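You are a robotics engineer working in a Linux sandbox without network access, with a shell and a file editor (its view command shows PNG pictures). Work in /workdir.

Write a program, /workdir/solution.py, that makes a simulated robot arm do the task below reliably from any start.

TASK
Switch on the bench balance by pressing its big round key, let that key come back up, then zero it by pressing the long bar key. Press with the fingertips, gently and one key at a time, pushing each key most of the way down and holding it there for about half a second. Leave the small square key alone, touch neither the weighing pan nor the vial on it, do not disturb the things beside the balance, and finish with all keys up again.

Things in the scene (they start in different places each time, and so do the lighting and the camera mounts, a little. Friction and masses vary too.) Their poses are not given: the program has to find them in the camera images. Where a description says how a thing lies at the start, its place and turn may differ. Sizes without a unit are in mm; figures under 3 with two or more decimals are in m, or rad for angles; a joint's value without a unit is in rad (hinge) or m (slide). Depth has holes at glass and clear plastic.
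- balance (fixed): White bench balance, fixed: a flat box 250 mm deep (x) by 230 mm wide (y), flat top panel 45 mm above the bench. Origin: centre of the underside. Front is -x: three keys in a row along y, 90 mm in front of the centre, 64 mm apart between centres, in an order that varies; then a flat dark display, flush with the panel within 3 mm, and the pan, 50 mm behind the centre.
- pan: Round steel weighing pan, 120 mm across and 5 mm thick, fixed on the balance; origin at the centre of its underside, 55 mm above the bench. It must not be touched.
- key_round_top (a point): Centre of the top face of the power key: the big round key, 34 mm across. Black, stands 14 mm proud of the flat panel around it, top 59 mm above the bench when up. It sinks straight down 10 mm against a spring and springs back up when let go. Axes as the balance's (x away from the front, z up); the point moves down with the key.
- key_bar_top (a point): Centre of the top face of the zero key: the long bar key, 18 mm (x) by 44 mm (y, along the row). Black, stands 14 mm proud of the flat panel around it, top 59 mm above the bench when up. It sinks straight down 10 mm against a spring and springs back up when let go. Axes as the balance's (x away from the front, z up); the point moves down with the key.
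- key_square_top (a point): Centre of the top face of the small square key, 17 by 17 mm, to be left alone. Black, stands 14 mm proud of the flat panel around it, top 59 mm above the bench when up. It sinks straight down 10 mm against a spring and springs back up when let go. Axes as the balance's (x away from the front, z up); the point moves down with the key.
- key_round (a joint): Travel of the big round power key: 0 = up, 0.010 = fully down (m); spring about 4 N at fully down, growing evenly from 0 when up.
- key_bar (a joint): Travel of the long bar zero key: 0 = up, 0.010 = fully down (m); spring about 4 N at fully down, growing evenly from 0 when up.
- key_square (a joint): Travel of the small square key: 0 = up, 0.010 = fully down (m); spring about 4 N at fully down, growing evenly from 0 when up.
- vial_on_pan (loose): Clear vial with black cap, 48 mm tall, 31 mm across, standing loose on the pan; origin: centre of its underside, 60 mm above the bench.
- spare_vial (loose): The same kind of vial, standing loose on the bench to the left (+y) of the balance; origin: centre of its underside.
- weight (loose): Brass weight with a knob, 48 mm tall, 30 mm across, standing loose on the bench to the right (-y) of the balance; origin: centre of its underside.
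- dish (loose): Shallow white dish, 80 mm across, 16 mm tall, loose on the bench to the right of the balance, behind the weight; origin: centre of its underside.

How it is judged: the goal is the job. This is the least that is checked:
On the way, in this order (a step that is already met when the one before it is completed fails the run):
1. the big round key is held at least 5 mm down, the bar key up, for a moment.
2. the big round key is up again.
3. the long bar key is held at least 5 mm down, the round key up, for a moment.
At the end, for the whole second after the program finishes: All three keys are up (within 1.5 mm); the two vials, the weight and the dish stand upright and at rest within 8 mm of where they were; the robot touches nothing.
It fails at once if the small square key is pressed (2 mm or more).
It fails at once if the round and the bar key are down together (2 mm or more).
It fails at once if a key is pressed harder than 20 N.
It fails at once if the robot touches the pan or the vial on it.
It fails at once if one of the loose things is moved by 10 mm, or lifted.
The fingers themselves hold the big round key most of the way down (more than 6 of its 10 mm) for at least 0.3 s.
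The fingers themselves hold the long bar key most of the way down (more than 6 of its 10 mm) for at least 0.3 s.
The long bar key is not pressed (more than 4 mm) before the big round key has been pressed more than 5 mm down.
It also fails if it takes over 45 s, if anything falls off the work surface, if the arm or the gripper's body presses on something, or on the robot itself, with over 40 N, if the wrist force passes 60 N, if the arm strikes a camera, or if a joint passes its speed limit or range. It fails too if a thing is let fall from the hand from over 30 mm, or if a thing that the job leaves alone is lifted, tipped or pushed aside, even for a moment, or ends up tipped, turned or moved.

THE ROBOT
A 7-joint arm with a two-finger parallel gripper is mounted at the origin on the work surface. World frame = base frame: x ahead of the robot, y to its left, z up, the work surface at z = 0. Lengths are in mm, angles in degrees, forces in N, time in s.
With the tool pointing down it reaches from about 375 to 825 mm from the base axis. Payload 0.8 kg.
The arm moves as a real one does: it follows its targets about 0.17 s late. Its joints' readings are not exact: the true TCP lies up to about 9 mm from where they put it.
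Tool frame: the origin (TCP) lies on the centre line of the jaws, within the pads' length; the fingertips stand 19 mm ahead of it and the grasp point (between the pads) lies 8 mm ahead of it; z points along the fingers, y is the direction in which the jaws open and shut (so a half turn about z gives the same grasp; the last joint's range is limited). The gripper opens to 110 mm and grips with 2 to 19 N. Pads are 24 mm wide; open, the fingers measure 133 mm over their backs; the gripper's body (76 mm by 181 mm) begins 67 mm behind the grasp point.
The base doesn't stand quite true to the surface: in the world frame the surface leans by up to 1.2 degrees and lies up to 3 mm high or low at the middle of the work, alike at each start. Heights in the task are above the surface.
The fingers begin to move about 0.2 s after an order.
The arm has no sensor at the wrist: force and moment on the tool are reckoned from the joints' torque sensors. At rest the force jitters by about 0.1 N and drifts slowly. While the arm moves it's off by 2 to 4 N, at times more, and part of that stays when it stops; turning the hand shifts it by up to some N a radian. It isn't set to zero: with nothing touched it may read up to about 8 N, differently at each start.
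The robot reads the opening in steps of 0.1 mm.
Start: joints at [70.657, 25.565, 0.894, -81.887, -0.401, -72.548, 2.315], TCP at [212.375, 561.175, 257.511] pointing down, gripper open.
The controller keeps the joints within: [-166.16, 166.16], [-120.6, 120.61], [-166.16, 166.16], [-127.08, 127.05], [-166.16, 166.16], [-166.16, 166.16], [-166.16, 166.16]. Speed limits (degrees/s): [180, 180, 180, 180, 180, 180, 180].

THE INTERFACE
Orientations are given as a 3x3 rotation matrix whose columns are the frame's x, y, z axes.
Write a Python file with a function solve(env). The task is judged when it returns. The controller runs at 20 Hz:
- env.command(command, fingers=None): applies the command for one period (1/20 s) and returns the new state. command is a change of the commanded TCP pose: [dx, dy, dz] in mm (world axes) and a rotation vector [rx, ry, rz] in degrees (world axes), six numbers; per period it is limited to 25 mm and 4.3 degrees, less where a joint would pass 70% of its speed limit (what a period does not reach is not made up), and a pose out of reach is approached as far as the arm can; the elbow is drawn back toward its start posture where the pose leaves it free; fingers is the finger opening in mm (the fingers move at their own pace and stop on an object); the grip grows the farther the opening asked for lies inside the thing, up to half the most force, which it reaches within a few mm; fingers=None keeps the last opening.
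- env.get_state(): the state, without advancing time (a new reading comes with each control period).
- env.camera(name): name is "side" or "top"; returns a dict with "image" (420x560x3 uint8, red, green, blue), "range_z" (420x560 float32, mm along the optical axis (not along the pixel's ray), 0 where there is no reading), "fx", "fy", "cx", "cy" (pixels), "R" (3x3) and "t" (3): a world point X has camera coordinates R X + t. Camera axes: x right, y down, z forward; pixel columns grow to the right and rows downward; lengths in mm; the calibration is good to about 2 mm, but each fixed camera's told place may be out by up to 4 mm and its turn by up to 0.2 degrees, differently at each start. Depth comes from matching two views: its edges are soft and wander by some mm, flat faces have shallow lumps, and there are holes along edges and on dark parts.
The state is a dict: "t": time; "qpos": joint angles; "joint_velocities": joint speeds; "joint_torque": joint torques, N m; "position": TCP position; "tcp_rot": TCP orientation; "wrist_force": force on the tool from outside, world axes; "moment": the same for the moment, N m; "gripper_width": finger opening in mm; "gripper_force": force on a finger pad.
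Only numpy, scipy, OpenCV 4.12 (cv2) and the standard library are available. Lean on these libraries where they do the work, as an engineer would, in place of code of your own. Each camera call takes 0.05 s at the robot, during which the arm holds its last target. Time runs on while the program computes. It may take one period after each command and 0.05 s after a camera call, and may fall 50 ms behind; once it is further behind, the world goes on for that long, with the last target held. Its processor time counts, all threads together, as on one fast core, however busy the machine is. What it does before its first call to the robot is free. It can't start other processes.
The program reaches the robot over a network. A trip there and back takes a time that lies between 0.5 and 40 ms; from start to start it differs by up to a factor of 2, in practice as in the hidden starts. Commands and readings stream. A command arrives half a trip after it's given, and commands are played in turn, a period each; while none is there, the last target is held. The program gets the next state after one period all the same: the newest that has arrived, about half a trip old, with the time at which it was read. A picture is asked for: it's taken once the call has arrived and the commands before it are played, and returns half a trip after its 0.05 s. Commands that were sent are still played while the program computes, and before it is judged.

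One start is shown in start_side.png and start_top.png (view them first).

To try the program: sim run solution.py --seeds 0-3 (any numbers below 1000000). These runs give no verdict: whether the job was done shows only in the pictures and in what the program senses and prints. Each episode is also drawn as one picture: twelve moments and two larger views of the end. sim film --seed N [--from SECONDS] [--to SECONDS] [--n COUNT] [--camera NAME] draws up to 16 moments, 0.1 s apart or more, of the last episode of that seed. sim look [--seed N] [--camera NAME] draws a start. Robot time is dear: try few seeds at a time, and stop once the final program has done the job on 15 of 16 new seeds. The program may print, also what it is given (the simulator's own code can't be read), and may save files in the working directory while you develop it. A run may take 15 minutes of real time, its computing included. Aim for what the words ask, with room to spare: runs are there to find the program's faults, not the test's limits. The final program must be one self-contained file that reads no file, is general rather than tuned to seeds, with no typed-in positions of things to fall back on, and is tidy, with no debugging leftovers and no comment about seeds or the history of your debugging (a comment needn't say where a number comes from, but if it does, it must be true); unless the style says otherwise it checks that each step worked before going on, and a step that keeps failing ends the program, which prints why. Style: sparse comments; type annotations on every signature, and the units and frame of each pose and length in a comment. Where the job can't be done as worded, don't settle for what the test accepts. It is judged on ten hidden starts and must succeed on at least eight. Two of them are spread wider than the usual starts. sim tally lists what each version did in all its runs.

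View /workdir/start_side.png

View /workdir/start_top.png

```bash
cd /workdir; ls -la; sim --help; sim run --help; sim look --help; sim film --help
```

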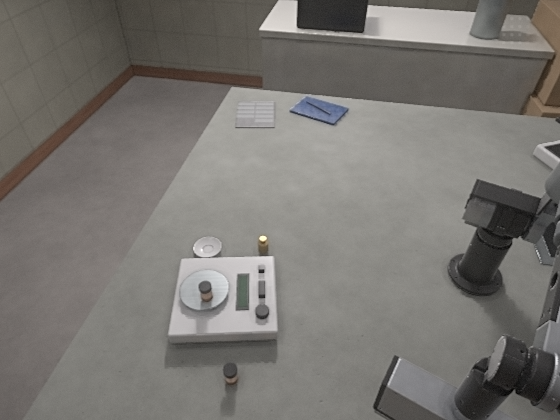

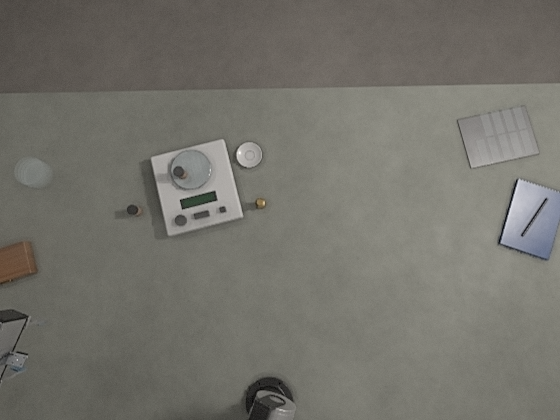

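```text
total 564
drwxr-xr-x  3 agent agent   4096 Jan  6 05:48 .
drwxr-xr-x 23 root  root    4096 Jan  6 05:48 ..
drwxr-xr-x  2 agent agent   4096 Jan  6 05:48 pics
-rw-r--r--  1 agent agent 279821 Jan  1  1970 start_side.png
-rw-r--r--  1 agent agent 278905 Jan  1  1970 start_top.png
usage: sim [-h] {run,look,film,tally} ...

positional arguments:
  {run,look,film,tally}

options:
  -h, --help            show this help message and exit
usage: sim run [-h] [--seeds SEEDS] [--film] program

positional arguments:
  program

options:
  -h, --help     show this help message and exit
  --seeds SEEDS
  --film
usage: sim look [-h] [--seed SEED] [--camera CAMERA]

options:
  -h, --help       show this help message and exit
  --seed SEED
  --camera CAMERA
usage: sim film [-h] [--seed SEED] [--from START] [--to STOP] [--n N]
                [--camera CAMERA]

options:
  -h, --help       show this help message and exit
  --seed SEED
  --from START
  --to STOP
  --n N
  --camera CAMERA
```

```bash
cd /workdir; mkdir -p data; cat > cap.py <<'E'
import numpy as np, pickle, time
def solve(env):
    s=env.get_state(); print(s)
    d={'s':s}
    for n in('top','side'):
        d[n]=[env.camera(n) for _ in range(4)]
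        c=d[n][0]; print(n,{k:v for k,v in c.items() if k not in('image','range_z')}, -np.array(c['R']).T@c['t'])
    pickle.dump(d,open('data/cap_%d.pkl'%int(abs(d['top'][0]['t'][0])*1000),'wb'))
E
sim run cap.py --seeds 0-3; ls data pics; python -c "import matplotlib; print(matplotlib.__version__)"
```

```text
seed 0: ran (1.76 s)
  peaks (forces smoothed over 0.04 s; joint_speed as a share of its limit): {'wrist_N': 0.07, 'joint_speed': 0.0}
  printed:
    {'t': 0.0, 'qpos': array([ 70.657241  ,  25.60223449,   0.89881105, -81.93810412,
            -0.39088897, -72.54757975,   2.31548178]), 'joint_velocities': array([-0.22010733, -0.09013393, -0.18792861,  0.02393257,  0.07346621,
            0.24905795,  0.04035404]), 'joint_torque': array([  0.48342016, -22.67121221,  -0.23730336,   7.03882111,
            -0.07266367,  -0.53561709,  -0.08508057]), 'position': array([212.18138069, 560.89452545, 256.76345419]), 'tcp_rot': array([[ 3.53961906e-01,  9.35259558e-01, -7.26626619e-04],
           [ 9.35258655e-01, -3.53962588e-01, -1.31717761e-03],
           [-1.48910159e-03, -2.13353135e-04, -9.99998869e-01]]), 'wrist_force': array([ 1.42213797,  1.4133096 , -2.28308716]), 'moment': array([ 0.17993419, -0.33494261, -0.09615   ]), 'gripper_force': 0.0, 'gripper_width': 109.79799999999999}
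    top {'fx': 392.9854899956373, 'fy': 392.9854899956373, 'cx': 281.30011890715247, 'cy': 210.96136049208422, 'R': array([[ 0.01241541, -0.99989077, -0.00801932],
           [-0.99121879, -0.01125105, -0.13175253],
           [ 0.13164791,  0.00958467, -0.9912502 ]]), 't': array([ -55.43246145,  536.12890109, 1150.59580152])} [ 380.63572156  -60.42246698 1210.72012777]
    side {'fx': 405.04368278738275, 'fy': 405.04368278738275, 'cx': 277.89547011410133, 'cy': 211.7165326264982, 'R': array([[-0.98042658, -0.19687969, -0.00144855],
           [-0.13802399,  0.69254492, -0.70804725],
           [ 0.14040331, -0.69398841, -0.70616357]]), 't': array([ 515.98541312,  155.81073947, 1096.46113169])} [373.44466074 754.61243634 885.34970643]
seed 1: ran (1.77 s)
  peaks (forces smoothed over 0.04 s; joint_speed as a share of its limit): {'wrist_N': 0.07, 'joint_speed': 0.0}
  printed:
    {'t': 0.0, 'qpos': array([ 70.6577181 ,  25.60267172,   0.8981457 , -81.93857901,
            -0.3907542 , -72.54631781,   2.31453877]), 'joint_velocities': array([-0.18857892, -0.01006304,  0.22342079,  0.21045312,  0.10053041,
            0.08540087,  0.10212395]), 'joint_torque': array([  0.39951795, -21.33194733,  -0.10922441,   7.7489276 ,
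            -0.340181  ,   0.32568165,  -0.0984065 ]), 'position': array([212.18253631, 560.89638338, 256.75590549]), 'tcp_rot': array([[ 3.53949142e-01,  9.35264392e-01, -7.22228046e-04],
           [ 9.35263495e-01, -3.53949816e-01, -1.31229101e-03],
           [-1.48297154e-03, -2.10989249e-04, -9.99998878e-01]]), 'wrist_force': array([-0.1542287 , -2.28851944, -0.61411861]), 'moment': array([-0.09960357,  0.02927645, -0.10496444]), 'gripper_force': 0.0, 'gripper_width': 109.79799999999999}
    top {'fx': 392.9854899956373, 'fy': 392.9854899956373, 'cx': 281.30011890715247, 'cy': 210.96136049208422, 'R': array([[ 0.01423514, -0.99971412,  0.01921034],
           [-0.99062861, -0.01671061, -0.13555708],
           [ 0.13583934, -0.01710064, -0.99058328]]), 't': array([ -68.74299587,  540.04261735, 1130.46946028])} [ 382.3980031   -40.36714867 1194.3513257 ]
    side {'fx': 405.04368278738275, 'fy': 405.04368278738275, 'cx': 277.89547011410133, 'cy': 211.7165326264982, 'R': array([[-9.86863447e-01, -1.61555140e-01,  6.88701544e-04],
           [-1.14271810e-01,  6.95005970e-01, -7.09865237e-01],
           [ 1.14203726e-01, -7.00618754e-01, -7.04337185e-01]]), 't': array([ 505.65651379,  146.98063142, 1102.95736587])} [389.84783162 752.2916081  880.84208087]
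seed 2: ran (1.74 s)
  peaks (forces smoothed over 0.04 s; joint_speed as a share of its limit): {'wrist_N': 0.07, 'joint_speed': 0.0}
  printed:
    {'t': 0.0, 'qpos': array([ 70.65836026,  25.60268805,   0.89845255, -81.93814861,
            -0.39127327, -72.54593505,   2.31485673]), 'joint_velocities': array([ 0.1299012 ,  0.07596111,  0.11984117, -0.13325093,  0.07391456,
           -0.02461123,  0.03547676]), 'joint_torque': array([-1.42700800e-01, -2.25354387e+01, -8.03806722e-01,  7.72910683e+00,
           -5.77064068e-01, -6.01824108e-02, -1.20610180e-02]), 'position': array([212.17748154, 560.90393919, 256.75882542]), 'tcp_rot': array([[ 3.53936844e-01,  9.35269054e-01, -7.11787683e-04],
           [ 9.35268172e-01, -3.53937501e-01, -1.30107423e-03],
           [-1.46878282e-03, -2.05214257e-04, -9.99998900e-01]]), 'wrist_force': array([-0.11813121, -0.09825916, -2.20975432]), 'moment': array([ 0.07990336,  0.15033061, -0.01272512]), 'gripper_force': 0.0, 'gripper_width': 109.79799999999999}
    top {'fx': 392.9854899956373, 'fy': 392.9854899956373, 'cx': 281.30011890715247, 'cy': 210.96136049208422, 'R': array([[ 0.00250338, -0.99925996, -0.03838313],
           [-0.99167501,  0.00246082, -0.12874242],
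           [ 0.1287416 ,  0.03838588, -0.99093498]]), 't': array([ -23.16052421,  529.08526358, 1136.22688064])} [ 378.45895034  -68.06043416 1193.15369945]
    side {'fx': 405.04368278738275, 'fy': 405.04368278738275, 'cx': 277.89547011410133, 'cy': 211.7165326264982, 'R': array([[-0.97778021, -0.20907695,  0.01525409],
           [-0.15751397,  0.6847218 , -0.71157951],
           [ 0.13833007, -0.6981711 , -0.70243997]]), 't': array([ 511.74970484,  169.68932995, 1104.45770138])} [374.32746119 761.90552841 888.75641253]
seed 3: ran (1.74 s)
  peaks (forces smoothed over 0.04 s; joint_speed as a share of its limit): {'wrist_N': 0.07, 'joint_speed': 0.0}
  printed:
    {'t': 0.0, 'qpos': array([ 70.65789754,  25.60260221,   0.89797603, -81.93820282,
            -0.39011208, -72.54656919,   2.31500717]), 'joint_velocities': array([ 0.01735788,  0.11851351, -0.05191598, -0.08305108, -0.03054225,
           -0.20944251,  0.00736009]), 'joint_torque': array([ 3.22637433e-01, -2.05239733e+01, -2.91595514e-01,  5.99710770e+00,
           -1.49710717e-01, -2.53232180e-01, -7.60417972e-03]), 'position': array([212.17986776, 560.89842982, 256.75896321]), 'tcp_rot': array([[ 3.53959544e-01,  9.35260449e-01, -7.30061083e-04],
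           [ 9.35259563e-01, -3.53960228e-01, -1.30613092e-03],
           [-1.47998518e-03, -2.20479104e-04, -9.99998881e-01]]), 'wrist_force': array([0.95323321, 0.62015186, 1.30780038]), 'moment': array([ 0.08184348, -0.09330395, -0.02183684]), 'gripper_force': 0.0, 'gripper_width': 109.79799999999999}
    top {'fx': 392.9854899956373, 'fy': 392.9854899956373, 'cx': 281.30011890715247, 'cy': 210.96136049208422, 'R': array([[ 0.01476782, -0.99979169, -0.01408825],
           [-0.99574248, -0.01342295, -0.09119618],
           [ 0.09098808,  0.01537504, -0.99573329]]), 't': array([ -60.70128917,  516.87451765, 1185.10363769])} [ 407.74003309  -71.97168366 1226.32894761]
    side {'fx': 405.04368278738275, 'fy': 405.04368278738275, 'cx': 277.89547011410133, 'cy': 211.7165326264982, 'R': array([[-0.98349815, -0.18053539,  0.01176282],
           [-0.137349  ,  0.70275103, -0.69805175],
           [ 0.11775671, -0.68814821, -0.71595069]]), 't': array([ 511.90001603,  129.62694847, 1107.24502747])} [390.87131632 763.26928202 877.19777716]
4 run
data:
cap_23160.pkl
cap_55432.pkl
cap_60701.pkl
cap_68742.pkl

pics:
Traceback (most recent call last):
  File "<string>", line 1, in <module>
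    import matplotlib; print(matplotlib.__version__)
    ^^^^^^^^^^^^^^^^^
ModuleNotFoundError: No module named 'matplotlib'
```

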